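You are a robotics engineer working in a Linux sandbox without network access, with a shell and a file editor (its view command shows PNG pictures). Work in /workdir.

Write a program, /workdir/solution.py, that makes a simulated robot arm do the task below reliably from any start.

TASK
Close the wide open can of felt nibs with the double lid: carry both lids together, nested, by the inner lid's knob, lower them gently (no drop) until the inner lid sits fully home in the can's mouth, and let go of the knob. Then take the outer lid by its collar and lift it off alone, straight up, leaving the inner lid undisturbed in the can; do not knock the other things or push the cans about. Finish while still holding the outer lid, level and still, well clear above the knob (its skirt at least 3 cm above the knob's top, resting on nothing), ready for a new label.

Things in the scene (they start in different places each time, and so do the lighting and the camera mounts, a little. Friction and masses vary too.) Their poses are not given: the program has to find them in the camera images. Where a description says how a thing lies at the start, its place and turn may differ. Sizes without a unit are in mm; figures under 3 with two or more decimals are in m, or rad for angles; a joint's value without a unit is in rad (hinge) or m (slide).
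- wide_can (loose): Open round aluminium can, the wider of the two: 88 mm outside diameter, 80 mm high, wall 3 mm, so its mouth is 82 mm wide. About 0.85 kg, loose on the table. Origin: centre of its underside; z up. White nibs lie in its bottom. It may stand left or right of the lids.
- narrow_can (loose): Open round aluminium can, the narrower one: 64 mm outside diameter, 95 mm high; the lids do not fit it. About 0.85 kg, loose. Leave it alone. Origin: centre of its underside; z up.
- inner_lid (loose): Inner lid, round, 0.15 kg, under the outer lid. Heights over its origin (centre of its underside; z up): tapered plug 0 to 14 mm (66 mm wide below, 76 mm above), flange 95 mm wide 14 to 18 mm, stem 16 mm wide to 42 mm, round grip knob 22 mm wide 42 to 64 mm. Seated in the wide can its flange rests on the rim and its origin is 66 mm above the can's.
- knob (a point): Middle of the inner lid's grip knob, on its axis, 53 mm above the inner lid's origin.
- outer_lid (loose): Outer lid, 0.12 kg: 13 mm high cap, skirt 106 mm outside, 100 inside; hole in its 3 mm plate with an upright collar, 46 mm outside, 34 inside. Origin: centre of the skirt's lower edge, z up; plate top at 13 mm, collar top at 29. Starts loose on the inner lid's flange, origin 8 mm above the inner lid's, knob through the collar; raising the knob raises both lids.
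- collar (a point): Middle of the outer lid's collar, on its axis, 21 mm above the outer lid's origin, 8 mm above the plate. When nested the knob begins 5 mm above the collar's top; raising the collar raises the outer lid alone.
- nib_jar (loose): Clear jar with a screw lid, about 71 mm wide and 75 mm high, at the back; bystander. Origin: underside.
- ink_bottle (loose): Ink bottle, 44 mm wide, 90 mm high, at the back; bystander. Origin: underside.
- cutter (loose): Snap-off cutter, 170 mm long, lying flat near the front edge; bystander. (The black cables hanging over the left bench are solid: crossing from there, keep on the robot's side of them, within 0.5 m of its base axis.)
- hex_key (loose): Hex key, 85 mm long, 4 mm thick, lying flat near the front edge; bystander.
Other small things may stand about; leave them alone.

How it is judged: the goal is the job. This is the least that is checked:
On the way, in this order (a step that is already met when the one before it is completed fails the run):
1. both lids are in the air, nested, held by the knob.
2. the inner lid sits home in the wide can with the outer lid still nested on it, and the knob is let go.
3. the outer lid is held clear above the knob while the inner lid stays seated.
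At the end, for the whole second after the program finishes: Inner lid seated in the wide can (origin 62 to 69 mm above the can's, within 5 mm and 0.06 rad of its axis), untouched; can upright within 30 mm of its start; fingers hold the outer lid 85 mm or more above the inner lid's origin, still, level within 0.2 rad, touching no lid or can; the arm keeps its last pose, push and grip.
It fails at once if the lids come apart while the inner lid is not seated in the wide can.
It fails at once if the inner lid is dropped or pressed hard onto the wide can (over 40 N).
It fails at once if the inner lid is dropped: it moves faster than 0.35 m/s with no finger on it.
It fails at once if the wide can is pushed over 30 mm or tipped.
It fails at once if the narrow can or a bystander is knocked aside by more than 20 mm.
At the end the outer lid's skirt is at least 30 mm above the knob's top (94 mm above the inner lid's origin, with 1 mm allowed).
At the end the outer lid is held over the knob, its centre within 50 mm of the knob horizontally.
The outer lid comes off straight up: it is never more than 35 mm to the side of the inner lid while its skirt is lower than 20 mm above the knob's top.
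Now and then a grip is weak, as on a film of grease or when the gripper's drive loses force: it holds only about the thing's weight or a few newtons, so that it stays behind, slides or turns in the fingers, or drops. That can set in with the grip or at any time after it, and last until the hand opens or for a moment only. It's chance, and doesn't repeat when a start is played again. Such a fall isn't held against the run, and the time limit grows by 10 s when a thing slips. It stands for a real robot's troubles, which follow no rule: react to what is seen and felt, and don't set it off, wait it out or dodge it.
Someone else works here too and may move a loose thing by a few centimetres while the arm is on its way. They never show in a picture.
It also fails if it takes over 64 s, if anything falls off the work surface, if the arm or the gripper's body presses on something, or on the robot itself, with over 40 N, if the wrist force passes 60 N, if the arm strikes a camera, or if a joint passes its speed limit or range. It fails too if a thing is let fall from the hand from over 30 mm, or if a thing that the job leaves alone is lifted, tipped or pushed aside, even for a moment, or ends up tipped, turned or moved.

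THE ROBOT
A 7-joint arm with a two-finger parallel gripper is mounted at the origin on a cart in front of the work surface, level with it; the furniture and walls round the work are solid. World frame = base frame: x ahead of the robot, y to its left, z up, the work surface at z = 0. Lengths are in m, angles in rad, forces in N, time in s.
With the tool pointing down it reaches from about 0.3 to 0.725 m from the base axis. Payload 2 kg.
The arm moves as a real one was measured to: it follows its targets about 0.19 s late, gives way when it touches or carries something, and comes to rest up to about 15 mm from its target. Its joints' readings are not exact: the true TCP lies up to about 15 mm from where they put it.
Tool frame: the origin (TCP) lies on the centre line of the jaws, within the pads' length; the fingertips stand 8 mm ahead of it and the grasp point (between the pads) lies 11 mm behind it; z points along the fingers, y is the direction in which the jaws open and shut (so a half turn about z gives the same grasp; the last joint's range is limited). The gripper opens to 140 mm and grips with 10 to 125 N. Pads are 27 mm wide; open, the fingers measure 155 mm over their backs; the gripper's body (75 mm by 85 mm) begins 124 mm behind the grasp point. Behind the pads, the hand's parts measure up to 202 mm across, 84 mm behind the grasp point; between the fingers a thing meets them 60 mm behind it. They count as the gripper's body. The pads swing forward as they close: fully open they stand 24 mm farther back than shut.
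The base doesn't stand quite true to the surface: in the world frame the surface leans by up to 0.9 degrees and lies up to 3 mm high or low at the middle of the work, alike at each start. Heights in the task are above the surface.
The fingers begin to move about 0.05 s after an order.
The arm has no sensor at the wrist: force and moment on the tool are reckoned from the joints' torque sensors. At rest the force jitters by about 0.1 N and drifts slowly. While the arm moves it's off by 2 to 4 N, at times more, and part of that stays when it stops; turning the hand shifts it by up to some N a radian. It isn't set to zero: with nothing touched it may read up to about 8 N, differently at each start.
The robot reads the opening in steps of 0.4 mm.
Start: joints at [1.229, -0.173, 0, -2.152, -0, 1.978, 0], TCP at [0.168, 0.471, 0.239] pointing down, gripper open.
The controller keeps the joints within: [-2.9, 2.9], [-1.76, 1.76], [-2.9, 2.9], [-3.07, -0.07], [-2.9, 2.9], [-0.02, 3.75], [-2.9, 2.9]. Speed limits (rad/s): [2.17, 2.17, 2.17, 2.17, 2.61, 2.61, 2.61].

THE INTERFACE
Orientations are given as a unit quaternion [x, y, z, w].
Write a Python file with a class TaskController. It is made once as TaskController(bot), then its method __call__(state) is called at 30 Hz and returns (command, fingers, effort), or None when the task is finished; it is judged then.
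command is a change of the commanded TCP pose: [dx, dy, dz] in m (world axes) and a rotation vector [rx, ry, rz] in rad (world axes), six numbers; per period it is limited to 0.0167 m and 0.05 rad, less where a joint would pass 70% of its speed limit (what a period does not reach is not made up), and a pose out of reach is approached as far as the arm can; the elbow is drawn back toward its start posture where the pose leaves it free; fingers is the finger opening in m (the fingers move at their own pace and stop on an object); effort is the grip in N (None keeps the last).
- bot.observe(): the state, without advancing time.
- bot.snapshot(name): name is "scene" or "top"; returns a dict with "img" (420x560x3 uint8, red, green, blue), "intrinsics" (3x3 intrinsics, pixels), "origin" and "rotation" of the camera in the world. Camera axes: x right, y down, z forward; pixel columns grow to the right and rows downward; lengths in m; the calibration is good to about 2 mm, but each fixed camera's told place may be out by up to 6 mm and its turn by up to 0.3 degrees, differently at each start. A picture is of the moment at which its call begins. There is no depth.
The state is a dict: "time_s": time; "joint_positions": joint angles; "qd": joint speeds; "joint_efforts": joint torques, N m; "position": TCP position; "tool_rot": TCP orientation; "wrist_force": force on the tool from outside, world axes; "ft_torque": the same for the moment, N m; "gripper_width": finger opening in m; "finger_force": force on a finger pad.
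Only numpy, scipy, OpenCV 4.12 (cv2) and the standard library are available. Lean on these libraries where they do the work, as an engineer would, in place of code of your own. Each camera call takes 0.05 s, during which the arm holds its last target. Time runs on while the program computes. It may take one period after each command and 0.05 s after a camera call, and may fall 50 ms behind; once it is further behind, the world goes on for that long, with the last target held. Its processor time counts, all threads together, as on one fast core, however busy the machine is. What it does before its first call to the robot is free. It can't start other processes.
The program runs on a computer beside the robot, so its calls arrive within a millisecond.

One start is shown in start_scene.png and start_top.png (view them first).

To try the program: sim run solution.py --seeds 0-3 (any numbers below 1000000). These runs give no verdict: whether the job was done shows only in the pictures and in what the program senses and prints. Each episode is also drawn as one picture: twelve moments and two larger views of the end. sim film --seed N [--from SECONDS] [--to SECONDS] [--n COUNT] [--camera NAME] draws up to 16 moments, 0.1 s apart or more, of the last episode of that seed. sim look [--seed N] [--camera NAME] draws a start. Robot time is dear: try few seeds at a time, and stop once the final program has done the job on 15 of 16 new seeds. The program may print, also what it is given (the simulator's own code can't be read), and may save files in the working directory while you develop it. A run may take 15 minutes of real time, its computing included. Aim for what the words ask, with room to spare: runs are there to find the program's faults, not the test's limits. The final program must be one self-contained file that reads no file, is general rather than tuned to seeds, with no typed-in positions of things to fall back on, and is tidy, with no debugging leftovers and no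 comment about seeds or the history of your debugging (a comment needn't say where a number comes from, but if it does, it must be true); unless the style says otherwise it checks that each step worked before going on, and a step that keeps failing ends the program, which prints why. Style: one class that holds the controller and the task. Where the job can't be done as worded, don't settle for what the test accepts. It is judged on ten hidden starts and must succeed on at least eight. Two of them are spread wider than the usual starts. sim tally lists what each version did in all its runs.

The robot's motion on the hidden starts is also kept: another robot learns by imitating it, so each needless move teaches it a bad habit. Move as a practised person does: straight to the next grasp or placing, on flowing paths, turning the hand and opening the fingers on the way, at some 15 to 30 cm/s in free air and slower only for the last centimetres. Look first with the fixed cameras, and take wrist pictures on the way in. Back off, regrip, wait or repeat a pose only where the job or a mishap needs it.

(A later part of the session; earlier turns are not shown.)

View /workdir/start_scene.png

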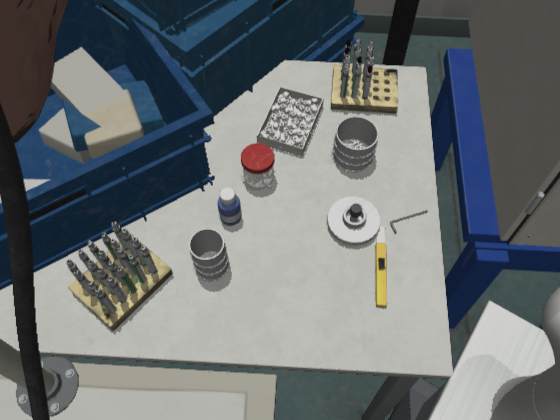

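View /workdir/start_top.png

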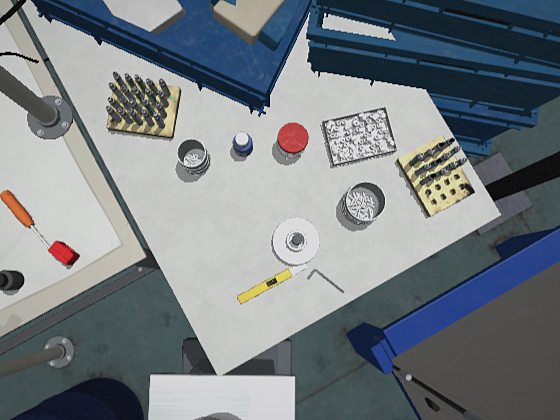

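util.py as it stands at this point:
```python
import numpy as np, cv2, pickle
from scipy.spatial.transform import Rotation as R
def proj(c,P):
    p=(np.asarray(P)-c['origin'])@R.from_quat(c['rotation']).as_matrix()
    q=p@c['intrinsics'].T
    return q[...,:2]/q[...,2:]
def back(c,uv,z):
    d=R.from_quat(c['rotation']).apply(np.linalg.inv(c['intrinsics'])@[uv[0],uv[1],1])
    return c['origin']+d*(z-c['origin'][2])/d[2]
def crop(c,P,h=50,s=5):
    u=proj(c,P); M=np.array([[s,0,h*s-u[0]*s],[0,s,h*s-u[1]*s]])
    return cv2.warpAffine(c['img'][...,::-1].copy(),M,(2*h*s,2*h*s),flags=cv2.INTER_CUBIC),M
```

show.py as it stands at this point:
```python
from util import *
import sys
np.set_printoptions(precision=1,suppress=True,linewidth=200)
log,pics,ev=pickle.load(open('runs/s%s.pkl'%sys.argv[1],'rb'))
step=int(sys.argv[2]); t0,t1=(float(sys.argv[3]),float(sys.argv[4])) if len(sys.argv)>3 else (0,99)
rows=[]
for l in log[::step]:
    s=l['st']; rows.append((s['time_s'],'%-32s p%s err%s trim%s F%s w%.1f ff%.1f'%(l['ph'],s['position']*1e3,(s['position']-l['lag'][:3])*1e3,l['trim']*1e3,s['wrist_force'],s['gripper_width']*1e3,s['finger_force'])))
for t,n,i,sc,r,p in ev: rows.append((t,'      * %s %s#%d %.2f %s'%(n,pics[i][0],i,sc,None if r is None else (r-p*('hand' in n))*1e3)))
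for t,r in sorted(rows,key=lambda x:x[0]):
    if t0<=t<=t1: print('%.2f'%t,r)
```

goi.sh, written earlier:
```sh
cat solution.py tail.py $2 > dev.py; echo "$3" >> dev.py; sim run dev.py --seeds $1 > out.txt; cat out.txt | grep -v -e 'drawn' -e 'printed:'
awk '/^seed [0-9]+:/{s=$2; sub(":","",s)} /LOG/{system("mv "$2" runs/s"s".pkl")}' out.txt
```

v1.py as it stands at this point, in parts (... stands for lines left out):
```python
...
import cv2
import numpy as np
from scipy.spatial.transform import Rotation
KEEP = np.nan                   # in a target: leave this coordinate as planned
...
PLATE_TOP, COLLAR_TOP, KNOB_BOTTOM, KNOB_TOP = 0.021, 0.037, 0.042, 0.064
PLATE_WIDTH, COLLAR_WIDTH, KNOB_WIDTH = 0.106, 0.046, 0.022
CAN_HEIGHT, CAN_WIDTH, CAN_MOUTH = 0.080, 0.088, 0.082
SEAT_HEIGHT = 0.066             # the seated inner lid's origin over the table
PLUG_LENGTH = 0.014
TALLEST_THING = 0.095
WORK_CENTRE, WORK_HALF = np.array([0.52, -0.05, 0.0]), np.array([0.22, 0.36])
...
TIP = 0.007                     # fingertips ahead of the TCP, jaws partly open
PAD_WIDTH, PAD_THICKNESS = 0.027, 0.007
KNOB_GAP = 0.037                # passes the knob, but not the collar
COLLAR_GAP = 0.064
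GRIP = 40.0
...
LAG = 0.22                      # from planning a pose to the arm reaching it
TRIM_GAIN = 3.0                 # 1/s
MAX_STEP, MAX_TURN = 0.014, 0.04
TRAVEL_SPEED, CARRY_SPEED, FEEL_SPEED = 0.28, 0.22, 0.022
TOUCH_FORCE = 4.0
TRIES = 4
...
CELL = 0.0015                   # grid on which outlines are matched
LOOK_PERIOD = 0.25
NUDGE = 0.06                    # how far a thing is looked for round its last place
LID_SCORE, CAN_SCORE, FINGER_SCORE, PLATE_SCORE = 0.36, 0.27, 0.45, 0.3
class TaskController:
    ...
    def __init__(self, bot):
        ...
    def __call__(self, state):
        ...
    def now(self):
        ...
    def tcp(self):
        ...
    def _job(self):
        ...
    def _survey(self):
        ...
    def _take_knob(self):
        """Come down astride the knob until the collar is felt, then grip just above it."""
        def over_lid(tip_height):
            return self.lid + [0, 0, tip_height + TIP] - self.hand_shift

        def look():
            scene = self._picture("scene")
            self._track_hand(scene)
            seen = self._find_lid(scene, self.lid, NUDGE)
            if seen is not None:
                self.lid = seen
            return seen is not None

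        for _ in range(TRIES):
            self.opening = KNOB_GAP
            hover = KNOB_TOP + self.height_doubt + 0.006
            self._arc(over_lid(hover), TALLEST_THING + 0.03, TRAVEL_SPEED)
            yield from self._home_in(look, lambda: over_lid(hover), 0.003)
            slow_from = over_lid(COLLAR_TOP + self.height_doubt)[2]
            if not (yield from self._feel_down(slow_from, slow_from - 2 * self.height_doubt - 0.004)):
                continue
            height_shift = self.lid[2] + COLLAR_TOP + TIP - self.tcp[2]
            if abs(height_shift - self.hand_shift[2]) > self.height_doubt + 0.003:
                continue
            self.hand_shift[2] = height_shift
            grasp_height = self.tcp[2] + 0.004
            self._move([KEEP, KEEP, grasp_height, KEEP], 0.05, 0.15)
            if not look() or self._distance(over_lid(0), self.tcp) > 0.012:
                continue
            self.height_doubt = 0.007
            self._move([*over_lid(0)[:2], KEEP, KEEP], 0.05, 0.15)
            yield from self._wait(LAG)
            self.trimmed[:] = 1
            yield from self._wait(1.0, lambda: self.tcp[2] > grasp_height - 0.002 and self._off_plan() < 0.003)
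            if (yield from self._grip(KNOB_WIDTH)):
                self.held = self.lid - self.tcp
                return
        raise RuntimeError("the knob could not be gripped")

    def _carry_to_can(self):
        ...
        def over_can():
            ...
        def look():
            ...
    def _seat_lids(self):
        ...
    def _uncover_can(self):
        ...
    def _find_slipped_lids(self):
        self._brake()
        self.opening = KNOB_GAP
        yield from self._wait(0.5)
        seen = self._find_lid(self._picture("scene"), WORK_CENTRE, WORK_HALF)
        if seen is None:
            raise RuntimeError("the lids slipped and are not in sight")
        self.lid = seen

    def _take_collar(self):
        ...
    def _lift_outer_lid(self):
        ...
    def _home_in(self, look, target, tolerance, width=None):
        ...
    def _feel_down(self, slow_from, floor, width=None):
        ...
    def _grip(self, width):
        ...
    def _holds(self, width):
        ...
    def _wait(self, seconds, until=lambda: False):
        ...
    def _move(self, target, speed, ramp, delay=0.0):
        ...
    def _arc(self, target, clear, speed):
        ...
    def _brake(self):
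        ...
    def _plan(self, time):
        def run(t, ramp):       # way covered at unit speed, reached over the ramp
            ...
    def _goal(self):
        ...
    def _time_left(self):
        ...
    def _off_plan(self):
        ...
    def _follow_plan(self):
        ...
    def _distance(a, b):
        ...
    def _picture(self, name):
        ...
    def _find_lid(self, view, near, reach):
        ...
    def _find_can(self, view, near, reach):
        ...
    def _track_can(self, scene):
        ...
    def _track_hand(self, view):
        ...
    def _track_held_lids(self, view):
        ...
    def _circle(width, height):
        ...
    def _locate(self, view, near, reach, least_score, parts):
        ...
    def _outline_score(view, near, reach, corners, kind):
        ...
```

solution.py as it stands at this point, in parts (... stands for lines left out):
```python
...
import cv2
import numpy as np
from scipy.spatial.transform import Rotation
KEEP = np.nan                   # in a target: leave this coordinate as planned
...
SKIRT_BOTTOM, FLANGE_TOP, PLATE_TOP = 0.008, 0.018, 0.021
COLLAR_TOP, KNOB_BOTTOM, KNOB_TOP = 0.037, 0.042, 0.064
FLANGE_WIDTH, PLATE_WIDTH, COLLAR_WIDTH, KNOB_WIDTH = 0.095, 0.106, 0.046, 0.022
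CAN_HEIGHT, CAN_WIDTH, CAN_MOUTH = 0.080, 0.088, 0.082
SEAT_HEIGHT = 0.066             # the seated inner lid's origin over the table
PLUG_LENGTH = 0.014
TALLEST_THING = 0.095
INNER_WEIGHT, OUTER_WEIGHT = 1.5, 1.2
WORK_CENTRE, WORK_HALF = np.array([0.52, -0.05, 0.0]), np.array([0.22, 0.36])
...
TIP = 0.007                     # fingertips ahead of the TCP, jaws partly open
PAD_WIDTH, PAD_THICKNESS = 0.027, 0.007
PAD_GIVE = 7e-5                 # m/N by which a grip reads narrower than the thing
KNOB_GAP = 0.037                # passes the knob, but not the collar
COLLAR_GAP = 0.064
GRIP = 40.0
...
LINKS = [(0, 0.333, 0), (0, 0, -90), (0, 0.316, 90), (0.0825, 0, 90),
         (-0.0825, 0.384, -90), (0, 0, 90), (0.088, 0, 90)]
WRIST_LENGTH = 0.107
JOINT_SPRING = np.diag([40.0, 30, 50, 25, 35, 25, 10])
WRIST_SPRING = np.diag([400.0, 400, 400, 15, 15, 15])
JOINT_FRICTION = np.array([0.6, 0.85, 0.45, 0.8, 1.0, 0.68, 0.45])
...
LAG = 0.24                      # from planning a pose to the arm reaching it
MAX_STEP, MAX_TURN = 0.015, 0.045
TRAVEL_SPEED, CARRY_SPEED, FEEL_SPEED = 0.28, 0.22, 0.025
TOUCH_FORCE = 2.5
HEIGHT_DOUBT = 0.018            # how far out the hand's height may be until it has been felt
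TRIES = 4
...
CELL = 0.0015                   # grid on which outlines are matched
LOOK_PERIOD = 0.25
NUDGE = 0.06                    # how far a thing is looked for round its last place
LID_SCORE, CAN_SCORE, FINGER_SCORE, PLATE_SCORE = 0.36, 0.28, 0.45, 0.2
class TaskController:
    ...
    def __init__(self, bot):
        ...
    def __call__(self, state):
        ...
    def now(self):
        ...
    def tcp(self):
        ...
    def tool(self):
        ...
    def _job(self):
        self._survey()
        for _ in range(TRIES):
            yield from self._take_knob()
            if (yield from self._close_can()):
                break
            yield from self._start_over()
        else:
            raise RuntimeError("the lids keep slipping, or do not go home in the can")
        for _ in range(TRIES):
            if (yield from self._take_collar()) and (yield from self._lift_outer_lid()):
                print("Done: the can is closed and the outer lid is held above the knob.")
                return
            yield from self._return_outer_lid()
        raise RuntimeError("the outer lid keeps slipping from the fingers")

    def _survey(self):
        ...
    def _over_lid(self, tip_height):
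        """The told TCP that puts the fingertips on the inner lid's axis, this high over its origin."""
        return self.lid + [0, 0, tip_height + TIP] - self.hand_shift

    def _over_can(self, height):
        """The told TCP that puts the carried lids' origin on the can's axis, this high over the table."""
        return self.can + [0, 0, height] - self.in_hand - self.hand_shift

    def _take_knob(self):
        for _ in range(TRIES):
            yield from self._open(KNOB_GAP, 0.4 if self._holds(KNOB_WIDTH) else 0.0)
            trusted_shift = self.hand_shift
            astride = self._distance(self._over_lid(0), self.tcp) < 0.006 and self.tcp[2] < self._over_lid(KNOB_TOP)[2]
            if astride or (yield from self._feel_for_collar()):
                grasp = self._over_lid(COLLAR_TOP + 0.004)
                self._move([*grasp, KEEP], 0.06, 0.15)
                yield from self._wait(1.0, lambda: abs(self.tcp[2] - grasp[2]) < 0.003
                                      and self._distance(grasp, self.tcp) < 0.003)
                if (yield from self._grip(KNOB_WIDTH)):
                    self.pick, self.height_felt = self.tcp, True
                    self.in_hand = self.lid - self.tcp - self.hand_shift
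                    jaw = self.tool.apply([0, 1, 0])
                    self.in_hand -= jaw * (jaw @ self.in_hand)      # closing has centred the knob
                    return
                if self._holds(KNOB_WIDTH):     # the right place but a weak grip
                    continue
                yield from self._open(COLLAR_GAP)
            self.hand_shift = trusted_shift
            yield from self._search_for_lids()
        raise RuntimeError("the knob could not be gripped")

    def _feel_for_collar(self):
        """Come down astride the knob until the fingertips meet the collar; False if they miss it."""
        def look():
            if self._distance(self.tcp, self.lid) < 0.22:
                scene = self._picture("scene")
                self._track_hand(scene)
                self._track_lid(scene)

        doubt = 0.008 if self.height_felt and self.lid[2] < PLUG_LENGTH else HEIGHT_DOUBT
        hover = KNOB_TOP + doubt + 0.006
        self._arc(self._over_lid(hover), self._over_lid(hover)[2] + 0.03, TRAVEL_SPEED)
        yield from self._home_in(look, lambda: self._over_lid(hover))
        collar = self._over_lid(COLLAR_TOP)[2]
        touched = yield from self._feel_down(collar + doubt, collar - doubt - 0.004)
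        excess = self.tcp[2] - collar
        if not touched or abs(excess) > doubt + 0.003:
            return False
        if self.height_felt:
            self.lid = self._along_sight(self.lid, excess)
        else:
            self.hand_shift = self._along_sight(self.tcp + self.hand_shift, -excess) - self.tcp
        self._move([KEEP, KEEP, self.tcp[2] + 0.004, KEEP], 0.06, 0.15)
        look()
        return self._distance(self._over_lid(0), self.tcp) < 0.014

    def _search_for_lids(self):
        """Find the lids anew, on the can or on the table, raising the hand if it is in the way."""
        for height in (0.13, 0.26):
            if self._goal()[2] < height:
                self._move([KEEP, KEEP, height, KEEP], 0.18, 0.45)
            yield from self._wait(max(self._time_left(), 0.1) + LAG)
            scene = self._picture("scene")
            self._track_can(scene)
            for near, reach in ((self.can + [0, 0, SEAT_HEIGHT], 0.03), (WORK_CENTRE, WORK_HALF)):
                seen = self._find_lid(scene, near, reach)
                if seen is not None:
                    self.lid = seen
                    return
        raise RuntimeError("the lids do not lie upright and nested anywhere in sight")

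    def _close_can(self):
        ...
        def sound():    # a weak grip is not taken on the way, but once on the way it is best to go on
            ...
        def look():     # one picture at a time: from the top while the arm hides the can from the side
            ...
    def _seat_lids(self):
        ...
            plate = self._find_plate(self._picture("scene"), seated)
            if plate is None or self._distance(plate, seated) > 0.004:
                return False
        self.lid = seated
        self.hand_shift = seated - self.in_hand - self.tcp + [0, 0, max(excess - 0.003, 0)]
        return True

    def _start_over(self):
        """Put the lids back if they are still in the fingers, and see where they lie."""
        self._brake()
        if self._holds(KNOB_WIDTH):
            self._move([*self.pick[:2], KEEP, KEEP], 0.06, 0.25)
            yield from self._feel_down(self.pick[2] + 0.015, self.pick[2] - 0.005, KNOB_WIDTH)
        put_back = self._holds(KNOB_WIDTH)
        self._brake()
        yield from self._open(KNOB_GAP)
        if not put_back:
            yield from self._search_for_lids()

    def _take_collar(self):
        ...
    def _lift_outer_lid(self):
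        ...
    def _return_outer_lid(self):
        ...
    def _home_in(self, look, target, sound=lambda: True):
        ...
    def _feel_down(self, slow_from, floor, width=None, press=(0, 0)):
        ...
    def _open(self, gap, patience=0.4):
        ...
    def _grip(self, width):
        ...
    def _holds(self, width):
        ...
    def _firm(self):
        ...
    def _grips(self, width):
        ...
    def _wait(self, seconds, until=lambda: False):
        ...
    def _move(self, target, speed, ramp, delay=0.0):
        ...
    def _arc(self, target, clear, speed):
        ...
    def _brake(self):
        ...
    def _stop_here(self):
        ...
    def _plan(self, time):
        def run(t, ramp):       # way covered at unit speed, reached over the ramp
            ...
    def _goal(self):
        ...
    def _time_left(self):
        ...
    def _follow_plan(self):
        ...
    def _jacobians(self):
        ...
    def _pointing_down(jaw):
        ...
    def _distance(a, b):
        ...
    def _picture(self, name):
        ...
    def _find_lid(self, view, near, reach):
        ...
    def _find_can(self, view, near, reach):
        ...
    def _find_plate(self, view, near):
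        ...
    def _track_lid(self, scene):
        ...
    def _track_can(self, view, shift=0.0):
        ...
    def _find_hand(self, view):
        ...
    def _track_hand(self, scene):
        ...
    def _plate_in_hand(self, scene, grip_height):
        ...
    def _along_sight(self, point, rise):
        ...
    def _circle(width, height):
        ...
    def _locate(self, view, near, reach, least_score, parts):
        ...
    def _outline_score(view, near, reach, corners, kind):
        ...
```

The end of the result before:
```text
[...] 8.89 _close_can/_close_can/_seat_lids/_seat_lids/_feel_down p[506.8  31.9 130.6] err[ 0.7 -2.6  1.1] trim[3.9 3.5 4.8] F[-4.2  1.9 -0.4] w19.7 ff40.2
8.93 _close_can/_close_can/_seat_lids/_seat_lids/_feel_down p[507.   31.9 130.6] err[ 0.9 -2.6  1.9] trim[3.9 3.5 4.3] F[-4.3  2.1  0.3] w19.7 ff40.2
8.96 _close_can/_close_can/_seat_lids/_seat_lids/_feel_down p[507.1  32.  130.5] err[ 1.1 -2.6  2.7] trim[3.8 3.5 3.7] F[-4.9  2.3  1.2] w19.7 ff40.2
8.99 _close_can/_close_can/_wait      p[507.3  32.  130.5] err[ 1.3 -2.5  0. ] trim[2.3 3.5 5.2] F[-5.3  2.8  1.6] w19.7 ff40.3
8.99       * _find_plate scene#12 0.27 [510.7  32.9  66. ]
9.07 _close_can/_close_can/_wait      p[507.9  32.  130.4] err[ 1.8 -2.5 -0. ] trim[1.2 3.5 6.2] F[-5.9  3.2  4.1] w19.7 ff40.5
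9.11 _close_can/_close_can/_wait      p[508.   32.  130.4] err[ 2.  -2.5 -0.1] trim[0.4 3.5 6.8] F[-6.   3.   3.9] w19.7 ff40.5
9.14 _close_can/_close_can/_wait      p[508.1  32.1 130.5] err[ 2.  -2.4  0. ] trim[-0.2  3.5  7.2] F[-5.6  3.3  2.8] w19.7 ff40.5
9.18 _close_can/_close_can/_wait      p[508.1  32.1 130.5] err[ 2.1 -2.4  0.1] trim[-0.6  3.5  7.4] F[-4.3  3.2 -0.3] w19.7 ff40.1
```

```bash
cd /workdir; bash goi.sh 22 inj2.py "OFF=np.zeros(3);DROP=.02";  bash goi.sh 23 inj2.py "OFF=np.zeros(3);DROP=.07"; bash goi.sh 24 inj2.py "OFF=np.zeros(3);DROP=.11"; python3 brief.py 22 23 24; python3 - <<'E'
from util import *
ims=[]
for sd in(22,23,24):
    log,pics,ev=pickle.load(open('runs/s%s.pkl'%sd,'rb')); t=[l['st']['time_s'] for l in log if 'search' in l['ph']][0]
    sc=[p for p in pics if p[0]=='scene' and p[1]['time_s']>t]; sc=sc[:2]+sc[-1:]
    ims.append(np.hstack([crop(p[2],log[0]['can']+[0,0,.05],80,3)[0] for p in sc]))
cv2.imwrite('v.png',np.vstack(ims))
E
```

View /workdir/v.png

```text
seed 22: ran (15.67 s, 0.07 s of it while the program computed)
  peaks (forces smoothed over 0.04 s; joint_speed as a share of its limit): {'wrist_N': 10.15, 'joint_speed': 0.54}
    Done: the can is closed and the outer lid is held above the knob.
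    LOG runs/22872_38149.pkl
1 run
seed 23: ran (13.61 s, 0.12 s of it while the program computed)
  peaks (forces smoothed over 0.04 s; joint_speed as a share of its limit): {'wrist_N': 9.46, 'joint_speed': 0.57}
    Stopped: the lids do not lie upright and nested anywhere in sight
    LOG runs/24423_35189.pkl
1 run
seed 24: ran (11.02 s, 0.07 s of it while the program computed)
  peaks (forces smoothed over 0.04 s; joint_speed as a share of its limit): {'wrist_N': 12.04, 'joint_speed': 0.45}
    Stopped: the lids do not lie upright and nested anywhere in sight
    LOG runs/24743_37617.pkl
1 run
# 22 lid [556.4 -42.4] can [ 525.3 -282.8] hs [-11.9  10.5  -4.8] seat [ 0.6  1.7 -0.1] [2.1 2.7 4.8] [] WEAK[7.76]
      home_in@0.0 feel_down@3.1 take_knob@4.6 grip@5.2 home_in@5.4 feel_down@7.7 start_ove@7.8 search_fo@7.9 take_knob@8.3 grip@9.0 home_in@9.2 feel_down@10.1 take_coll@11.4 grip@12.1 lift_oute@12.4 @14.2
# 23 lid [ 545.  -203.5] can [672.2  47.8] hs [-3.9  8.  -6. ] seat None None [] WEAK[5.97, 9.96]
      home_in@0.0 feel_down@3.6 take_knob@5.0 grip@5.6 home_in@5.8 feel_down@6.0 start_ove@7.4 grip@7.5 home_in@7.7 start_ove@10.0 search_fo@10.1 @12.1
# 24 lid [ 466.4 -145.7] can [ 557.1 -342.7] hs [-3.2  8.3 -4.8] seat None None ['can moved [ 1.  -3.1] t=8.3 dist=9'] WEAK[7.49]
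      home_in@0.0 feel_down@3.4 take_knob@4.9 grip@5.5 home_in@5.7 start_ove@7.5 search_fo@7.6 @9.6
```

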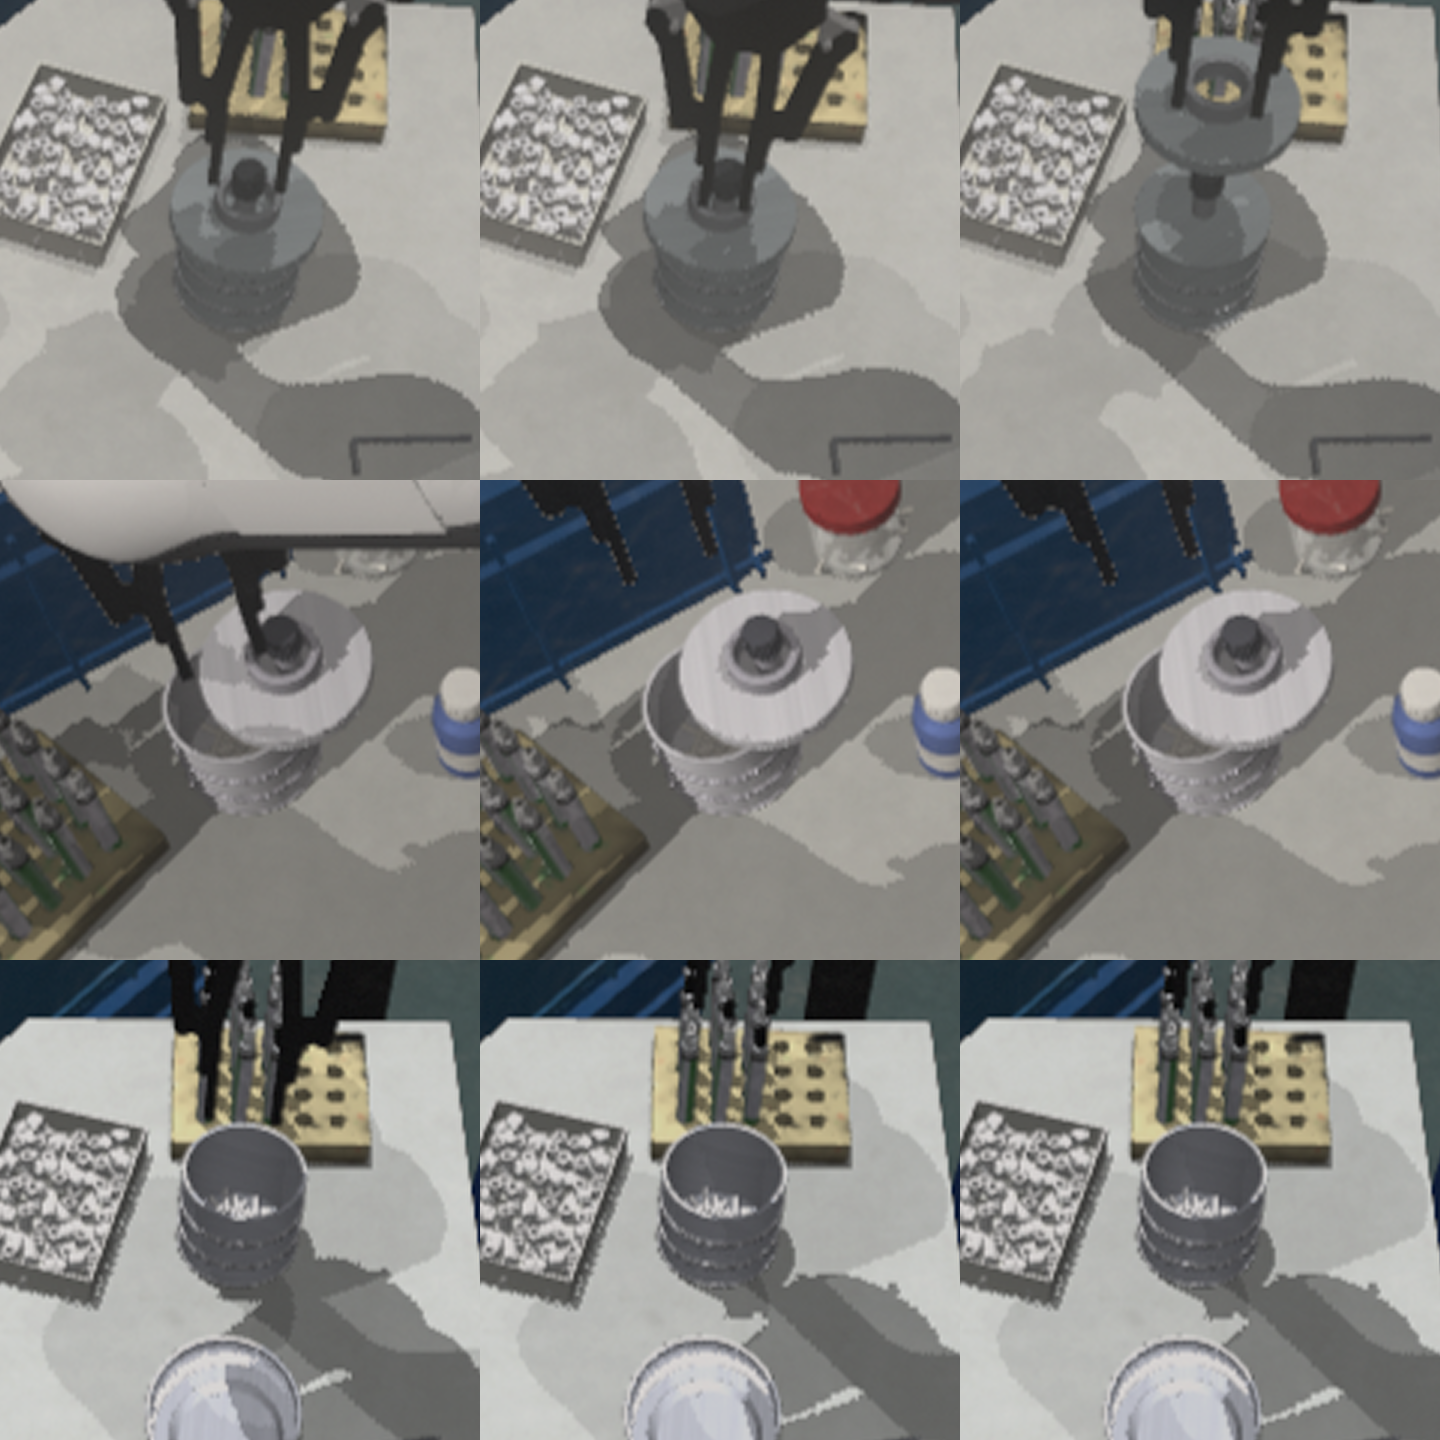

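```bash
cd /workdir; python3 - <<'E'
s=open('solution.py').read()
def rep(a,b):
    global s
    assert s.count(a)==1,(s.count(a),a)
    s=s.replace(a,b)
rep('''        for _ in range(TRIES):
            yield from self._take_knob()
            if (yield from self._close_can()):
                break
            yield from self._start_over()
''','''        astride = False
        for _ in range(TRIES):
            yield from self._take_knob(astride)
            if (yield from self._close_can()):
                break
            print("The lids slipped or did not go home; taking the knob again.")
            astride = yield from self._put_lids_back()
            if not astride:
                yield from self._search_for_lids()
''')
rep('''            yield from self._return_outer_lid()
''','''            print("The outer lid is not firmly held; taking the collar again.")
            yield from self._return_outer_lid()
''')
rep('''    def _take_knob(self):
        for _ in range(TRIES):
            yield from self._open(KNOB_GAP, 0.4 if self._holds(KNOB_WIDTH) else 0.0)
            trusted_shift = self.hand_shift
            astride = self._distance(self._over_lid(0), self.tcp) < 0.006 and self.tcp[2] < self._over_lid(KNOB_TOP)[2]
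''','''    def _take_knob(self, astride):
        """Grip the knob just above the collar; `astride` says the open fingers are already there."""
        trusted_shift = self.hand_shift
        for _ in range(TRIES):
''')
rep('''                if self._holds(KNOB_WIDTH):     # the right place but a weak grip
                    continue
                yield from self._open(COLLAR_GAP)
            self.hand_shift = trusted_shift
            yield from self._search_for_lids()
''','''                astride = self._holds(KNOB_WIDTH)       # the right place, but a weak grip
                yield from self._open(KNOB_GAP if astride else COLLAR_GAP)
            print("No firm grip on the knob; trying again.")
            if not astride:
                self.hand_shift = trusted_shift
                yield from self._search_for_lids()
''')
rep('''        doubt = 0.008 if''','''        self.opening = KNOB_GAP
        doubt = 0.008 if''')
rep('''((self.can + [0, 0, SEAT_HEIGHT], 0.03), (WORK_CENTRE, WORK_HALF))''','''((self.can + [0, 0, CAN_HEIGHT - PLUG_LENGTH / 2], NUDGE), (WORK_CENTRE, WORK_HALF))''')
rep('''    def _start_over(self):
        """Put the lids back if they are still in the fingers, and see where they lie."""''','''    def _put_lids_back(self):
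        """Set the lids down where they were taken and open the fingers; False if they are already lost."""''')
rep('''        if not put_back:
            yield from self._search_for_lids()
''','''        return put_back
''')
open('solution.py','w').write(s)
E
bash goi.sh 23 inj2.py "OFF=np.zeros(3);DROP=.07"; python3 brief.py 23; python3 show.py 23 3 5.6 7.8 | cut -c1-160; cat solution.py; awk 'length>120' solution.py; python3 -m pyflakes solution.py
```

```text
seed 23: ran (21.01 s, 0.09 s of it while the program computed)
  peaks (forces smoothed over 0.04 s; joint_speed as a share of its limit): {'wrist_N': 9.54, 'joint_speed': 0.57}
    The lids slipped or did not go home; taking the knob again.
    The lids slipped or did not go home; taking the knob again.
    Done: the can is closed and the outer lid is held above the knob.
    LOG runs/24423_35189.pkl
1 run
# 23 lid [ 545.  -203.5] can [672.2  47.8] hs [-3.8  8.1 -6. ] seat [-0.2  0.5  0.8] [3.8 3.  3.6] [] WEAK[8.01, 12.64]
      home_in@0.0 feel_down@3.6 take_knob@5.0 grip@5.6 home_in@5.8 put_lids_@8.0 search_fo@8.2 home_in@8.8 feel_down@9.9 take_knob@11.4 grip@12.2 home_in@12.4 feel_down@12.6 put_lids_@14.3 grip@14.4 home_in@14.6 feel_down@15.5 take_coll@16.8 grip@17.5 lift_oute@17.7 @19.6
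5.69 _take_knob/_grip/_wait           p[ 551.1 -210.4   52.4] err[ 1.8  1.1 -1.6] trim[-4.5 -0.3  4.5] F[-8.8  7.8 -1.2] w27.0 ff0.0
5.79 _close_can/_close_can/_home_in   p[ 550.4 -210.9   52.9] err[ 1.1  0.6 -1.1] trim[-2.8 -0.7  5.7] F[-8.   9.6 -1. ] w19.7 ff40.5
5.89 _close_can/_close_can/_home_in   p[ 550.1 -211.1   52.9] err[ 0.8  0.4 -1.1] trim[-1.3 -1.1  8.1] F[-7.6 10.  -1.7] w19.7 ff40.5
5.99 _close_can/_close_can/_home_in   p[ 550.  -211.2   52.9] err[ 0.7  0.3 -1.1] trim[-2.  -0.9  9.3] F[-7.6  9.8 -2.8] w19.7 ff40.3
6.09 _close_can/_close_can/_home_in   p[ 549.9 -211.4   53.1] err[ 0.5  0.1 -1.1] trim[-2.5 -1.2 10.4] F[-8.   8.4 -4.1] w19.7 ff40.2
6.19 _close_can/_close_can/_home_in   p[ 549.4 -211.7   54.9] err[ 0.  -0.2 -2.1] trim[-1.7 -1.7 11.4] F[-8.3  7.7 -6.2] w19.7 ff40.2
6.29 _close_can/_close_can/_home_in   p[ 547.9 -211.3   61.5] err[-1.5  0.2 -3.6] trim[-0.7 -2.  12.5] F[-8.4  7.7 -6.1] w19.7 ff40.2
6.39 _close_can/_close_can/_home_in   p[ 548.1 -210.9   75. ] err[-1.3  0.6 -3.9] trim[-0.4 -2.4 13.2] F[-7.5  4.7 -6.1] w19.7 ff40.2
6.49 _close_can/_close_can/_home_in   p[ 549.8 -210.8   94. ] err[ 0.5  0.7 -2.3] trim[-1.1 -2.7 13. ] F[-6.5  7.3 -5.6] w19.7 ff40.2
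6.56       * _find_hand scene#6 0.53 [-3.8  8.3 -6. ]
6.56       * _find_can scene#6 0.56 [672.2  48.    0. ]
6.64 _close_can/_close_can/_home_in   p[ 551.9 -210.4  125.5] err[2.4 0.9 2.2] trim[-2.3 -2.6 11.1] F[-8.2  6.7 -3.9] w19.7 ff40.2
6.74 _close_can/_close_can/_home_in   p[ 552.3 -209.   142.6] err[2.1 0.8 2.3] trim[-2.8 -2.  10.1] F[-9.1  5.6 -4.2] w19.7 ff40.2
6.84 _close_can/_close_can/_home_in   p[ 553.2 -204.1  155.1] err[0.9 1.5 1.7] trim[-1.7 -2.   9.3] F[-10.    5.3  -5.4] w19.7 ff40.2
6.88       * _find_hand scene#7 0.53 [-4.   7.9 -6. ]
6.88       * _find_can scene#7 0.56 [672.1  48.    0. ]
6.99 _close_can/_close_can/_home_in   p[ 558.5 -189.2  163. ] err[-0.1  3.9  0.8] trim[ 1.6 -3.7  7.5] F[-8.6  5.9 -4.4] w19.7 ff40.2
7.09 _close_can/_close_can/_home_in   p[ 563.8 -175.9  163.6] err[-1.3  4.3  0.6] trim[ 2.2 -4.6  7.3] F[-10.5   3.8  -2.2] w19.7 ff40.2
7.19 _close_can/_close_can/_home_in   p[ 571.5 -159.   163.3] err[-1.7  5.1  0.4] trim[ 2.4 -5.6  7.4] F[-9.7  5.4 -3.1] w19.7 ff40.2
7.19       * _find_hand scene#8 0.57 [-4.5  7.9 -6. ]
7.19       * _find_can scene#8 0.55 [672.2  48.    0. ]
7.34 _close_can/_close_can/_home_in   p[ 585.2 -131.   162.6] err[-2.3  4.9 -0.3] trim[ 2.6 -6.2  7.7] F[-9.8  5.5 -3.1] w19.7 ff40.2
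7.44 _close_can/_close_can/_home_in   p[ 594.5 -112.4  162.3] err[-2.9  3.9 -0.6] trim[ 3.2 -5.9  8. ] F[-11.2   3.8  -4.3] w19.7 ff40.2
7.51       * _find_hand scene#9 0.54 [-5.   7.9 -6. ]
7.51       * _find_can scene#9 0.53 [672.3  48.1   0. ]
7.59 _close_can/_close_can/_home_in   p[610.  -81.5 162.8] err[-2.2  5.3 -0.1] trim[ 3.3 -6.5  8. ] F[-9.7  7.  -3.9] w19.7 ff40.2
7.69 _close_can/_close_can/_home_in   p[619.2 -62.7 162.9] err[-2.9  4.5 -0. ] trim[ 3.6 -6.9  7.9] F[-9.7  6.  -1.8] w19.7 ff40.2
7.79 _close_can/_close_can/_home_in   p[628.7 -43.8 163.2] err[-3.4  3.7  0.3] trim[ 4.2 -6.6  7.7] F[-10.5   5.7  -3.9] w19.7 ff40.2
"""Close the wide can with the double lid, then lift the outer lid off by its collar.

Things and fingers are located in the same camera, so the errors of the camera and of the
joint readings cancel. The one direction that camera cannot tell, the hand's height, is felt
as the fingertips meet the collar on the way down to the knob.
"""
import cv2
import numpy as np
from scipy.spatial.transform import Rotation

KEEP = np.nan                   # in a target: leave this coordinate as planned

# Heights over the inner lid's origin, and widths.
SKIRT_BOTTOM, FLANGE_TOP, PLATE_TOP = 0.008, 0.018, 0.021
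COLLAR_TOP, KNOB_BOTTOM, KNOB_TOP = 0.037, 0.042, 0.064
FLANGE_WIDTH, PLATE_WIDTH, COLLAR_WIDTH, KNOB_WIDTH = 0.095, 0.106, 0.046, 0.022
CAN_HEIGHT, CAN_WIDTH, CAN_MOUTH = 0.080, 0.088, 0.082
SEAT_HEIGHT = 0.066             # the seated inner lid's origin over the table
PLUG_LENGTH = 0.014
TALLEST_THING = 0.095
INNER_WEIGHT, OUTER_WEIGHT = 1.5, 1.2
WORK_CENTRE, WORK_HALF = np.array([0.52, -0.05, 0.0]), np.array([0.22, 0.36])

# Hand.
TIP = 0.007                     # fingertips ahead of the TCP, jaws partly open
PAD_WIDTH, PAD_THICKNESS = 0.027, 0.007
PAD_GIVE = 7e-5                 # m/N by which a grip reads narrower than the thing
KNOB_GAP = 0.037                # passes the knob, but not the collar
COLLAR_GAP = 0.064
GRIP = 40.0

# Arm: link offsets and twists (modified Denavit-Hartenberg), and the springs and joint friction
# that describe how it follows its targets.
LINKS = [(0, 0.333, 0), (0, 0, -90), (0, 0.316, 90), (0.0825, 0, 90),
         (-0.0825, 0.384, -90), (0, 0, 90), (0.088, 0, 90)]
WRIST_LENGTH = 0.107
JOINT_SPRING = np.diag([40.0, 30, 50, 25, 35, 25, 10])
WRIST_SPRING = np.diag([400.0, 400, 400, 15, 15, 15])
JOINT_FRICTION = np.array([0.6, 0.85, 0.45, 0.8, 1.0, 0.68, 0.45])

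# Motion.
LAG = 0.24                      # from planning a pose to the arm reaching it
MAX_STEP, MAX_TURN = 0.015, 0.045
TRAVEL_SPEED, CARRY_SPEED, FEEL_SPEED = 0.28, 0.22, 0.025
TOUCH_FORCE = 2.5
HEIGHT_DOUBT = 0.018            # how far out the hand's height may be until it has been felt
TRIES = 4

# Vision.
CELL = 0.0015                   # grid on which outlines are matched
LOOK_PERIOD = 0.25
NUDGE = 0.06                    # how far a thing is looked for round its last place
LID_SCORE, CAN_SCORE, FINGER_SCORE, PLATE_SCORE = 0.36, 0.28, 0.45, 0.2


class TaskController:
    """The task is one generator, advanced once a period; it plans strokes which __call__ follows."""

    def __init__(self, bot):
        cv2.setNumThreads(1)
        self.bot = bot
        self.state = bot.observe()
        self.sent_position, self.sent_turn = self.tcp, self.tool
        jaw = self.tool.apply([0, 1, 0])
        # The plan (x, y, z, direction of the jaws) is the anchor plus the sum of the strokes.
        self.anchor = np.append(self.tcp, np.arctan2(jaw[1], jaw[0]))
        self.strokes = []
        self.clear_at = self.now            # when the plan is high enough to move sideways
        self.sag = np.zeros(3)
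        self.lead = np.zeros(6)             # how far the command is set off from the plan
        self.load = 0.0
        self.last_time = self.now
        self.opening = self.state["gripper_width"]

        self.camera = None                  # where the scene camera is
        self.lid = self.can = None          # origins, as the scene camera sees them
        self.top_shift = np.zeros(3)        # from the top camera's view to the scene camera's
        self.hand_shift = np.zeros(3)       # from the told TCP to the seen one
        self.height_felt = False            # whether the shift's vertical part is known
        self.in_hand = np.zeros(3)          # from the seen TCP to the origin of the carried lids
        self.pick = None                    # the told TCP when the lids were gripped
        self.last_look = -np.inf
        self.script = self._job()

    def __call__(self, state):
        self.state = state
        try:
            next(self.script)
        except StopIteration:
            return None
        except RuntimeError as why:
            print(f"Stopped: {why}")
            return None
        return self._follow_plan(), self.opening, GRIP

    @property
    def now(self):
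        return self.state["time_s"]

    @property
    def tcp(self):
        return np.asarray(self.state["position"], float)

    @property
    def tool(self):
        return Rotation.from_quat(self.state["tool_rot"])

    # ------------------------------------------------------------------ the task

    def _job(self):
        self._survey()
        astride = False
        for _ in range(TRIES):
            yield from self._take_knob(astride)
            if (yield from self._close_can()):
                break
            print("The lids slipped or did not go home; taking the knob again.")
            astride = yield from self._put_lids_back()
            if not astride:
                yield from self._search_for_lids()
        else:
            raise RuntimeError("the lids keep slipping, or do not go home in the can")
        for _ in range(TRIES):
            if (yield from self._take_collar()) and (yield from self._lift_outer_lid()):
                print("Done: the can is closed and the outer lid is held above the knob.")
                return
            print("The outer lid is not firmly held; taking the collar again.")
            yield from self._return_outer_lid()
        raise RuntimeError("the outer lid keeps slipping from the fingers")

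    def _survey(self):
        scene, top = self._picture("scene"), self._picture("top")
        self.camera = scene["origin"]
        self.lid = self._find_lid(scene, WORK_CENTRE, WORK_HALF)
        self.can = self._find_can(scene, WORK_CENTRE, WORK_HALF)
        if self.lid is None or self.can is None:
            raise RuntimeError("the lids or the wide can are not in sight")
        can_from_top = self._find_can(top, self.can, 0.03)
        if can_from_top is not None:
            self.top_shift = self.can - can_from_top

    def _over_lid(self, tip_height):
        """The told TCP that puts the fingertips on the inner lid's axis, this high over its origin."""
        return self.lid + [0, 0, tip_height + TIP] - self.hand_shift

    def _over_can(self, height):
        """The told TCP that puts the carried lids' origin on the can's axis, this high over the table."""
        return self.can + [0, 0, height] - self.in_hand - self.hand_shift

    def _take_knob(self, astride):
        """Grip the knob just above the collar; `astride` says the open fingers are already there."""
        trusted_shift = self.hand_shift
        for _ in range(TRIES):
            if astride or (yield from self._feel_for_collar()):
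                grasp = self._over_lid(COLLAR_TOP + 0.004)
                self._move([*grasp, KEEP], 0.06, 0.15)
                yield from self._wait(1.0, lambda: abs(self.tcp[2] - grasp[2]) < 0.003
                                      and self._distance(grasp, self.tcp) < 0.003)
                if (yield from self._grip(KNOB_WIDTH)):
                    self.pick, self.height_felt = self.tcp, True
                    self.in_hand = self.lid - self.tcp - self.hand_shift
                    jaw = self.tool.apply([0, 1, 0])
                    self.in_hand -= jaw * (jaw @ self.in_hand)      # closing has centred the knob
                    return
                astride = self._holds(KNOB_WIDTH)       # the right place, but a weak grip
                yield from self._open(KNOB_GAP if astride else COLLAR_GAP)
            print("No firm grip on the knob; trying again.")
            if not astride:
                self.hand_shift = trusted_shift
                yield from self._search_for_lids()
        raise RuntimeError("the knob could not be gripped")

    def _feel_for_collar(self):
        """Come down astride the knob until the fingertips meet the collar; False if they miss it."""
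        def look():
            if self._distance(self.tcp, self.lid) < 0.22:
                scene = self._picture("scene")
                self._track_hand(scene)
                self._track_lid(scene)

        self.opening = KNOB_GAP
        doubt = 0.008 if self.height_felt and self.lid[2] < PLUG_LENGTH else HEIGHT_DOUBT
        hover = KNOB_TOP + doubt + 0.006
        self._arc(self._over_lid(hover), self._over_lid(hover)[2] + 0.03, TRAVEL_SPEED)
        yield from self._home_in(look, lambda: self._over_lid(hover))
        collar = self._over_lid(COLLAR_TOP)[2]
        touched = yield from self._feel_down(collar + doubt, collar - doubt - 0.004)
        excess = self.tcp[2] - collar
        if not touched or abs(excess) > doubt + 0.003:
            return False
        if self.height_felt:
            self.lid = self._along_sight(self.lid, excess)
        else:
            self.hand_shift = self._along_sight(self.tcp + self.hand_shift, -excess) - self.tcp
        self._move([KEEP, KEEP, self.tcp[2] + 0.004, KEEP], 0.06, 0.15)
        look()
        return self._distance(self._over_lid(0), self.tcp) < 0.014

    def _search_for_lids(self):
        """Find the lids anew, on the can or on the table, raising the hand if it is in the way."""
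        for height in (0.13, 0.26):
            if self._goal()[2] < height:
                self._move([KEEP, KEEP, height, KEEP], 0.18, 0.45)
            yield from self._wait(max(self._time_left(), 0.1) + LAG)
            scene = self._picture("scene")
            self._track_can(scene)
            for near, reach in ((self.can + [0, 0, CAN_HEIGHT - PLUG_LENGTH / 2], NUDGE), (WORK_CENTRE, WORK_HALF)):
                seen = self._find_lid(scene, near, reach)
                if seen is not None:
                    self.lid = seen
                    return
        raise RuntimeError("the lids do not lie upright and nested anywhere in sight")

    def _close_can(self):
        """Carry the lids to the can and seat them; False if they need a new grip."""
        def sound():    # a weak grip is not taken on the way, but once on the way it is best to go on
            return self._holds(KNOB_WIDTH) and (self._firm() or self._distance(self.tcp, self.pick) > 0.015)

        def look():     # one picture at a time: from the top while the arm hides the can from the side
            nonlocal hidden
            if hidden and self._distance(self.tcp, self.can) > 0.10:
                hidden = self._track_can(self._picture("top"), self.top_shift)
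            else:
                scene = self._picture("scene")
                self._track_hand(scene)
                hidden = not self._track_can(scene)

        hidden = False
        self.load = INNER_WEIGHT + OUTER_WEIGHT
        hover, clear = CAN_HEIGHT + 0.014, self._over_can(TALLEST_THING + 0.015)[2]
        for _ in range(TRIES):
            self._arc(self._over_can(hover), clear, CARRY_SPEED)
            if not (yield from self._home_in(look, lambda: self._over_can(hover), sound)):
                return False
            if (yield from self._seat_lids()):
                return True
< truncated lines 274-336 >
...nge is None or self._distance(flange, self.can) > 0.007:
            raise RuntimeError("the outer lid is off, but the inner lid is not seen sitting in the can")
        return self._grips(COLLAR_WIDTH)

    def _return_outer_lid(self):
        """Lower the outer lid back over the knob if it is still in the fingers, and open them."""
        self._brake()
        if self._holds(COLLAR_WIDTH):
            rest = self._over_lid(PLATE_TOP + 0.004)[2]
            yield from self._feel_down(rest + 0.012, rest - 0.002, COLLAR_WIDTH)
            self._brake()
        yield from self._open(COLLAR_GAP)

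    # ------------------------------------------------------------------ skills

    def _home_in(self, look, target, sound=lambda: True):
        """Follow the plan, bending it toward what is seen, until it is time to go on down; False on a mishap."""
        while self._time_left() > -1.0:
            if not sound():
                return False
            if self.now > max(self.last_look + LOOK_PERIOD, self.clear_at):
                look()
                if self._distance(target(), self._goal()) > 0.001:
                    self._move([*target()[:2], KEEP, KEEP], 0.10, 0.25)
            if self._time_left() < 0.35 and self._distance(target(), self.tcp) < 0.015:
                break
            yield
        return True

    def _feel_down(self, slow_from, floor, width=None, press=(0, 0)):
        """Sink until something pushes back, and stop there; False if nothing does, or the load is lost.

        Between the two heights in `press` only a firm push counts.
        """
        rush = self._move([KEEP, KEEP, slow_from, KEEP], 0.07, 0.25) if self._goal()[2] > slow_from else 0.25
        self._move([KEEP, KEEP, floor, KEEP], FEEL_SPEED, 0.25, rush - 0.25)
        heights, forces = [], []
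        while self._time_left() > -LAG - 0.1 and (width is None or self._holds(width)):
            heights.append(self.tcp[2])
            forces.append(self.state["wrist_force"][2])
            if len(forces) > 8:
                push = np.mean(forces[-3:]) - np.median(forces[-30:-6])
                stalled = heights[-5] - heights[-1] < 0.0007 and heights[-1] > self._plan(self.now - LAG)[2] + 0.002
                if push > (TOUCH_FORCE if stalled and not press[0] < heights[-1] < press[1] else 3 * TOUCH_FORCE):
                    self._stop_here()
                    return True
            yield
        return False

    def _open(self, gap, patience=0.4):
        self.opening, self.load = gap, 0.0
        yield from self._wait(patience, lambda: self.state["gripper_width"] > gap - 0.002)

    def _grip(self, width):
        """Close on a thing of this width; True if it is there and firmly held."""
        self.opening = width - 0.014        # a collar that slips out must not leave the fingers on the knob
        yield from self._wait(0.5, lambda: self._grips(width))
        yield from self._wait(0.06)
        return self._grips(width)

    def _holds(self, width):
        return -0.0065 < self.state["gripper_width"] - width < 0.002      # the pads give a little

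    def _firm(self):
        return self.state["finger_force"] > GRIP / 2

    def _grips(self, width):
        return self._holds(width) and self._firm()

    def _wait(self, seconds, until=lambda: False):
        end = self.now + seconds
        while self.now < end and not until():
            yield

    # ------------------------------------------------------------------ motion

    def _move(self, target, speed, ramp, delay=0.0):
        """Add a smooth stroke to the plan, overlapping those under way; returns the time to its end."""
        shift = np.nan_to_num(np.asarray(target, float) - self._goal())
        cruise = max(np.linalg.norm(shift[:3]) / speed, abs(shift[3]) / 0.8, 0.05)
        self.strokes.append((self.now + delay, cruise, ramp, shift))
        return delay + cruise + ramp

    def _arc(self, target, clear, speed):
        """Plan a flowing path: up to the clear height if below it, across, and down to the target."""
        goal, start = self._goal(), 0.0
        if self._distance(target, goal) < 0.012:
            clear = target[2]
        if goal[2] < clear:
            start = self._move([KEEP, KEEP, clear, KEEP], 0.18, 0.45) - 0.45
            self.clear_at = self.now + start + 0.15
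        sight = target[:2] - self.camera[:2]
        jaw = np.arctan2(sight[1], sight[0]) + np.pi / 2        # both fingers in the camera's view
        arrive = self._move([target[0], target[1], KEEP, jaw], speed, 0.8, start - 0.08 if start else 0.0)
        sink = abs(self._goal()[2] - target[2]) / 0.11 + 0.5
        self._move([KEEP, KEEP, target[2], KEEP], 0.11, 0.5, max(arrive + 0.2 - sink, start))

    def _brake(self):
        """Let every stroke under way run out from now, and drop those not begun."""
        strokes = []
        for start, cruise, ramp, shift in self.strokes:
            run = min(self.now - start, cruise)
            if run > 0:
                strokes.append((start, run, ramp, shift * run / cruise))
        self.strokes = strokes

    def _stop_here(self):
        """End the plan at the height the hand has reached."""
        self.anchor, self.strokes = self._goal(), []
        self.anchor[2] = self.tcp[2]

    def _plan(self, time):
        def run(t, ramp):       # way covered at unit speed, reached over the ramp
            u = np.clip(t / ramp, 0, 1)
            return ramp * (u ** 3 - u ** 4 / 2) + max(t - ramp, 0)

        return self.anchor + sum(shift * (run(time - start, ramp) - run(time - start - cruise, ramp)) / cruise
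                                 for start, cruise, ramp, shift in self.strokes)

    def _goal(self):
        return self.anchor + sum(shift for *_, shift in self.strokes)

    def _time_left(self):
        return max((start + cruise + ramp for start, cruise, ramp, _ in self.strokes), default=self.now) - self.now

    def _follow_plan(self):
        """The next command: the plan, set off by what the soft arm needs against friction and load."""
        period, self.last_time = min(self.now - self.last_time, 0.1), self.now
        due = self._plan(self.now - LAG)
        error = np.append(due[:3] - self.tcp, (self._pointing_down(due[3]) * self.tool.inv()).as_rotvec())
        pace = (self._plan(self.now - 0.10) - self._plan(self.now - 0.14)) / 0.04
        at_tcp, at_wrist = self._jacobians()
        joint_pace = np.linalg.pinv(at_tcp) @ (np.insert(pace, 3, [0, 0]) + error * [5, 5, 5, 2, 2, 2])
        torque = 0.75 * JOINT_FRICTION * np.tanh(joint_pace / 0.028) + at_tcp[2] * self.load
        lead = at_tcp @ np.linalg.solve(JOINT_SPRING + at_wrist.T @ WRIST_SPRING @ at_wrist, torque)
        self.sag = np.clip(self.sag + 0.6 * period * np.clip(error[:3], -0.003, 0.003), -0.01, 0.01)
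        lead[:3] += 0.6 * error[:3] + self.sag
        self.lead += 0.38 * (lead - self.lead)

        pose = self._plan(self.now)
        turn = Rotation.from_rotvec(self.lead[3:]) * self._pointing_down(pose[3])
        step = np.append(pose[:3] + self.lead[:3] - self.sent_position, (turn * self.sent_turn.inv()).as_rotvec())
        step /= max(1.0, np.linalg.norm(step[:3]) / MAX_STEP, np.linalg.norm(step[3:]) / MAX_TURN)
        self.sent_position = self.sent_position + step[:3]
        self.sent_turn = Rotation.from_rotvec(step[3:]) * self.sent_turn
        return step

    def _jacobians(self):
        """Of the TCP and of the end of the wrist."""
        turn, place, axes, places = np.eye(3), np.zeros(3), [], []
        for (along, up, twist), angle in zip(LINKS, self.state["joint_positions"]):
            place = place + along * turn[:, 0]
            turn = turn @ Rotation.from_euler("XZ", [np.radians(twist), angle]).as_matrix()
            place = place + up * turn[:, 2]
            axes.append(turn[:, 2])
            places.append(place)
        return [np.hstack([np.cross(axes, point - np.array(places)), axes]).T
                for point in (self.tcp, place + WRIST_LENGTH * turn[:, 2])]

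    @staticmethod
    def _pointing_down(jaw):
        return Rotation.from_euler("yz", [np.pi, jaw - np.pi / 2])

    @staticmethod
    def _distance(a, b):
        """Horizontal distance."""
        return np.hypot(a[0] - b[0], a[1] - b[1])

    # ------------------------------------------------------------------ vision

    def _picture(self, name):
        state = self.bot.observe()
        shot = self.bot.snapshot(name)
        self.state = self.bot.observe()
        self.last_look = self.now
        return {"state": state, "origin": np.asarray(shot["origin"], float),
                "light": np.log(shot["img"].max(axis=2).astype(np.float32) + 10),
                "projection": shot["intrinsics"] @ Rotation.from_quat(shot["rotation"]).as_matrix().T}

    def _find_lid(self, view, near, reach):
        knob = np.vstack([self._circle(KNOB_WIDTH, KNOB_BOTTOM + 0.001), self._circle(KNOB_WIDTH, KNOB_TOP - 0.002)])
        return self._locate(view, near, reach, LID_SCORE,
                            [(knob, "dark"), (self._circle(PLATE_WIDTH, PLATE_TOP), "either")])

    def _find_can(self, view, near, reach):
        return self._locate(view, near, reach, CAN_SCORE,
                            [(self._circle(CAN_MOUTH - 0.001, CAN_HEIGHT), "dark"),
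                             (self._circle(CAN_WIDTH + 0.001, CAN_HEIGHT), "bright")])

    def _find_plate(self, view, near):
        plate = self._circle(PLATE_WIDTH, PLATE_TOP)
        cap = np.vstack([plate, self._circle(PLATE_WIDTH, SKIRT_BOTTOM)])
        return self._locate(view, near, 0.012, PLATE_SCORE, [(plate, "either"), (cap, "either")])

    def _track_lid(self, scene):
        seen = self._find_lid(scene, self.lid, NUDGE)
        if seen is not None:
            self.lid = seen

    def _track_can(self, view, shift=0.0):
        """Renew the can's place if it has been moved; False if this view does not show it."""
        seen = self._find_can(view, self.can - shift, NUDGE)
        if seen is not None and self._distance(seen + shift, self.can) > 0.003:
            self.can = seen + shift
        return seen is not None

    def _find_hand(self, view):
        state = view["state"]
        tool = Rotation.from_quat(state["tool_rot"])
        half_gap = (state["gripper_width"] + PAD_GIVE * state["finger_force"]) / 2
        tips = [(tool.apply([[x, side * (half_gap + y), z] for x in (-PAD_WIDTH / 2, PAD_WIDTH / 2)
                             for y in (0, PAD_THICKNESS) for z in (TIP, TIP - 0.015)]), "finger")
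                for side in (-1, 1)]
        near = state["position"] + self.hand_shift * (1 if self.height_felt else [0, 0, 1])
        return self._locate(view, near, 0.009 if self.height_felt else 0.035, FINGER_SCORE, tips)

    def _track_hand(self, scene):
        seen = self._find_hand(scene)
        if seen is not None:
            self.hand_shift = seen - scene["state"]["position"]

    def _plate_in_hand(self, scene, grip_height):
        """Where the outer lid, gripped with the TCP at this height, is seen relative to the fingers, or None."""
        hand = self._find_hand(scene)
        plate = self._find_plate(scene, self.lid + [0, 0, scene["state"]["position"][2] - grip_height])
        return None if hand is None or plate is None else plate - hand

    def _along_sight(self, point, rise):
        """The point that looks the same to the scene camera but lies this much higher."""
        ray = point - self.camera
        return point + ray * rise / ray[2]

    @staticmethod
    def _circle(width, height):
        angle = np.linspace(0, 2 * np.pi, 40, endpoint=False)
        return np.column_stack([width / 2 * np.cos(angle), width / 2 * np.sin(angle), np.full(40, height)])

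    def _locate(self, view, near, reach, least_score, parts):
        """Slide convex parts horizontally round a place; where their outlines fit best, or None."""
        score = np.mean([self._outline_score(view, near, reach, *part) for part in parts], axis=0)
        score = cv2.GaussianBlur(score, (3, 3), 0.6)
        _, best, _, (col, row) = cv2.minMaxLoc(score)
        if best < least_score or not (0 < row < score.shape[0] - 1 and 0 < col < score.shape[1] - 1):
            return None
        fine = [0.5 * (a - c) / min(a - 2 * b + c, -1e-6)
                for a, b, c in (score[row, col - 1:col + 2], score[row - 1:row + 2, col])]
        cells = np.add([col, row], fine) - (np.array(score.shape[::-1]) - 1) / 2
        return near + np.append(cells * CELL, 0)

    @staticmethod
    def _outline_score(view, near, reach, corners, kind):
        """Share of a part's outline that has an edge of the right sense, for each place on a grid."""
        level = corners[:, 2].mean()
        rays = near + corners - view["origin"]
        flat = (view["origin"] + rays * (near[2] + level - view["origin"][2]) / rays[:, 2:] - near)[:, :2]
        first = cv2.convexHull(flat.astype(np.float32), returnPoints=False).ravel()
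        second = np.roll(first, -1)
        sides = flat[second] - flat[first]
        normals = sides[:, ::-1] * ([-1, 1] if kind == "bright" else [1, -1])
        if kind == "finger":    # its upper end runs on into the hand, so its short tip must count more
            normals[np.linalg.norm(sides, axis=1) < PAD_THICKNESS + 0.0015] *= 3
            normals[(corners[first, 2] > level) & (corners[second, 2] > level)] = 0
        weight = np.linalg.norm(normals, axis=1)
        if kind == "either":    # an edge and its reverse have the same doubled angle
            normals = np.column_stack([normals[:, 0] ** 2 - normals[:, 1] ** 2, 2 * normals.prod(axis=1)]) / weight[:, None]
        points = flat[first] + sides * np.linspace(0.02, 0.98, 25)[:, None, None]
        radius = int(np.abs(flat).max() / CELL) + 3
        cells = np.rint(points / CELL).astype(int) + radius
        template = np.zeros((2 * radius + 1, 2 * radius + 1, 2), np.float32)
        np.add.at(template, (cells[..., 1], cells[..., 0]), normals / weight.sum() / len(points))

        half = np.rint(np.broadcast_to(reach, 2) / CELL).astype(int) + radius
        corner = near + np.append(-half * CELL, level) - view["origin"]
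        to_image = view["projection"] @ np.column_stack([[CELL, 0, 0], [0, CELL, 0], corner])
        plane = cv2.warpPerspective(view["light"], to_image, tuple(2 * half + 1),
                                    flags=cv2.INTER_LINEAR | cv2.WARP_INVERSE_MAP, borderMode=cv2.BORDER_REPLICATE)
        gx, gy = cv2.Sobel(plane, -1, 1, 0, scale=1 / 8), cv2.Sobel(plane, -1, 0, 1, scale=1 / 8)
        strength = cv2.dilate(cv2.magnitude(gx, gy), np.ones((3, 3))) + 0.015
        if kind == "either":
            gx, gy = np.array([gx * gx - gy * gy, 2 * gx * gy]) / (cv2.magnitude(gx, gy) + 1e-6)
        return cv2.matchTemplate(cv2.merge([gx / strength, gy / strength]), template, cv2.TM_CCORR)
            normals = np.column_stack([normals[:, 0] ** 2 - normals[:, 1] ** 2, 2 * normals.prod(axis=1)]) / weight[:, None]
```

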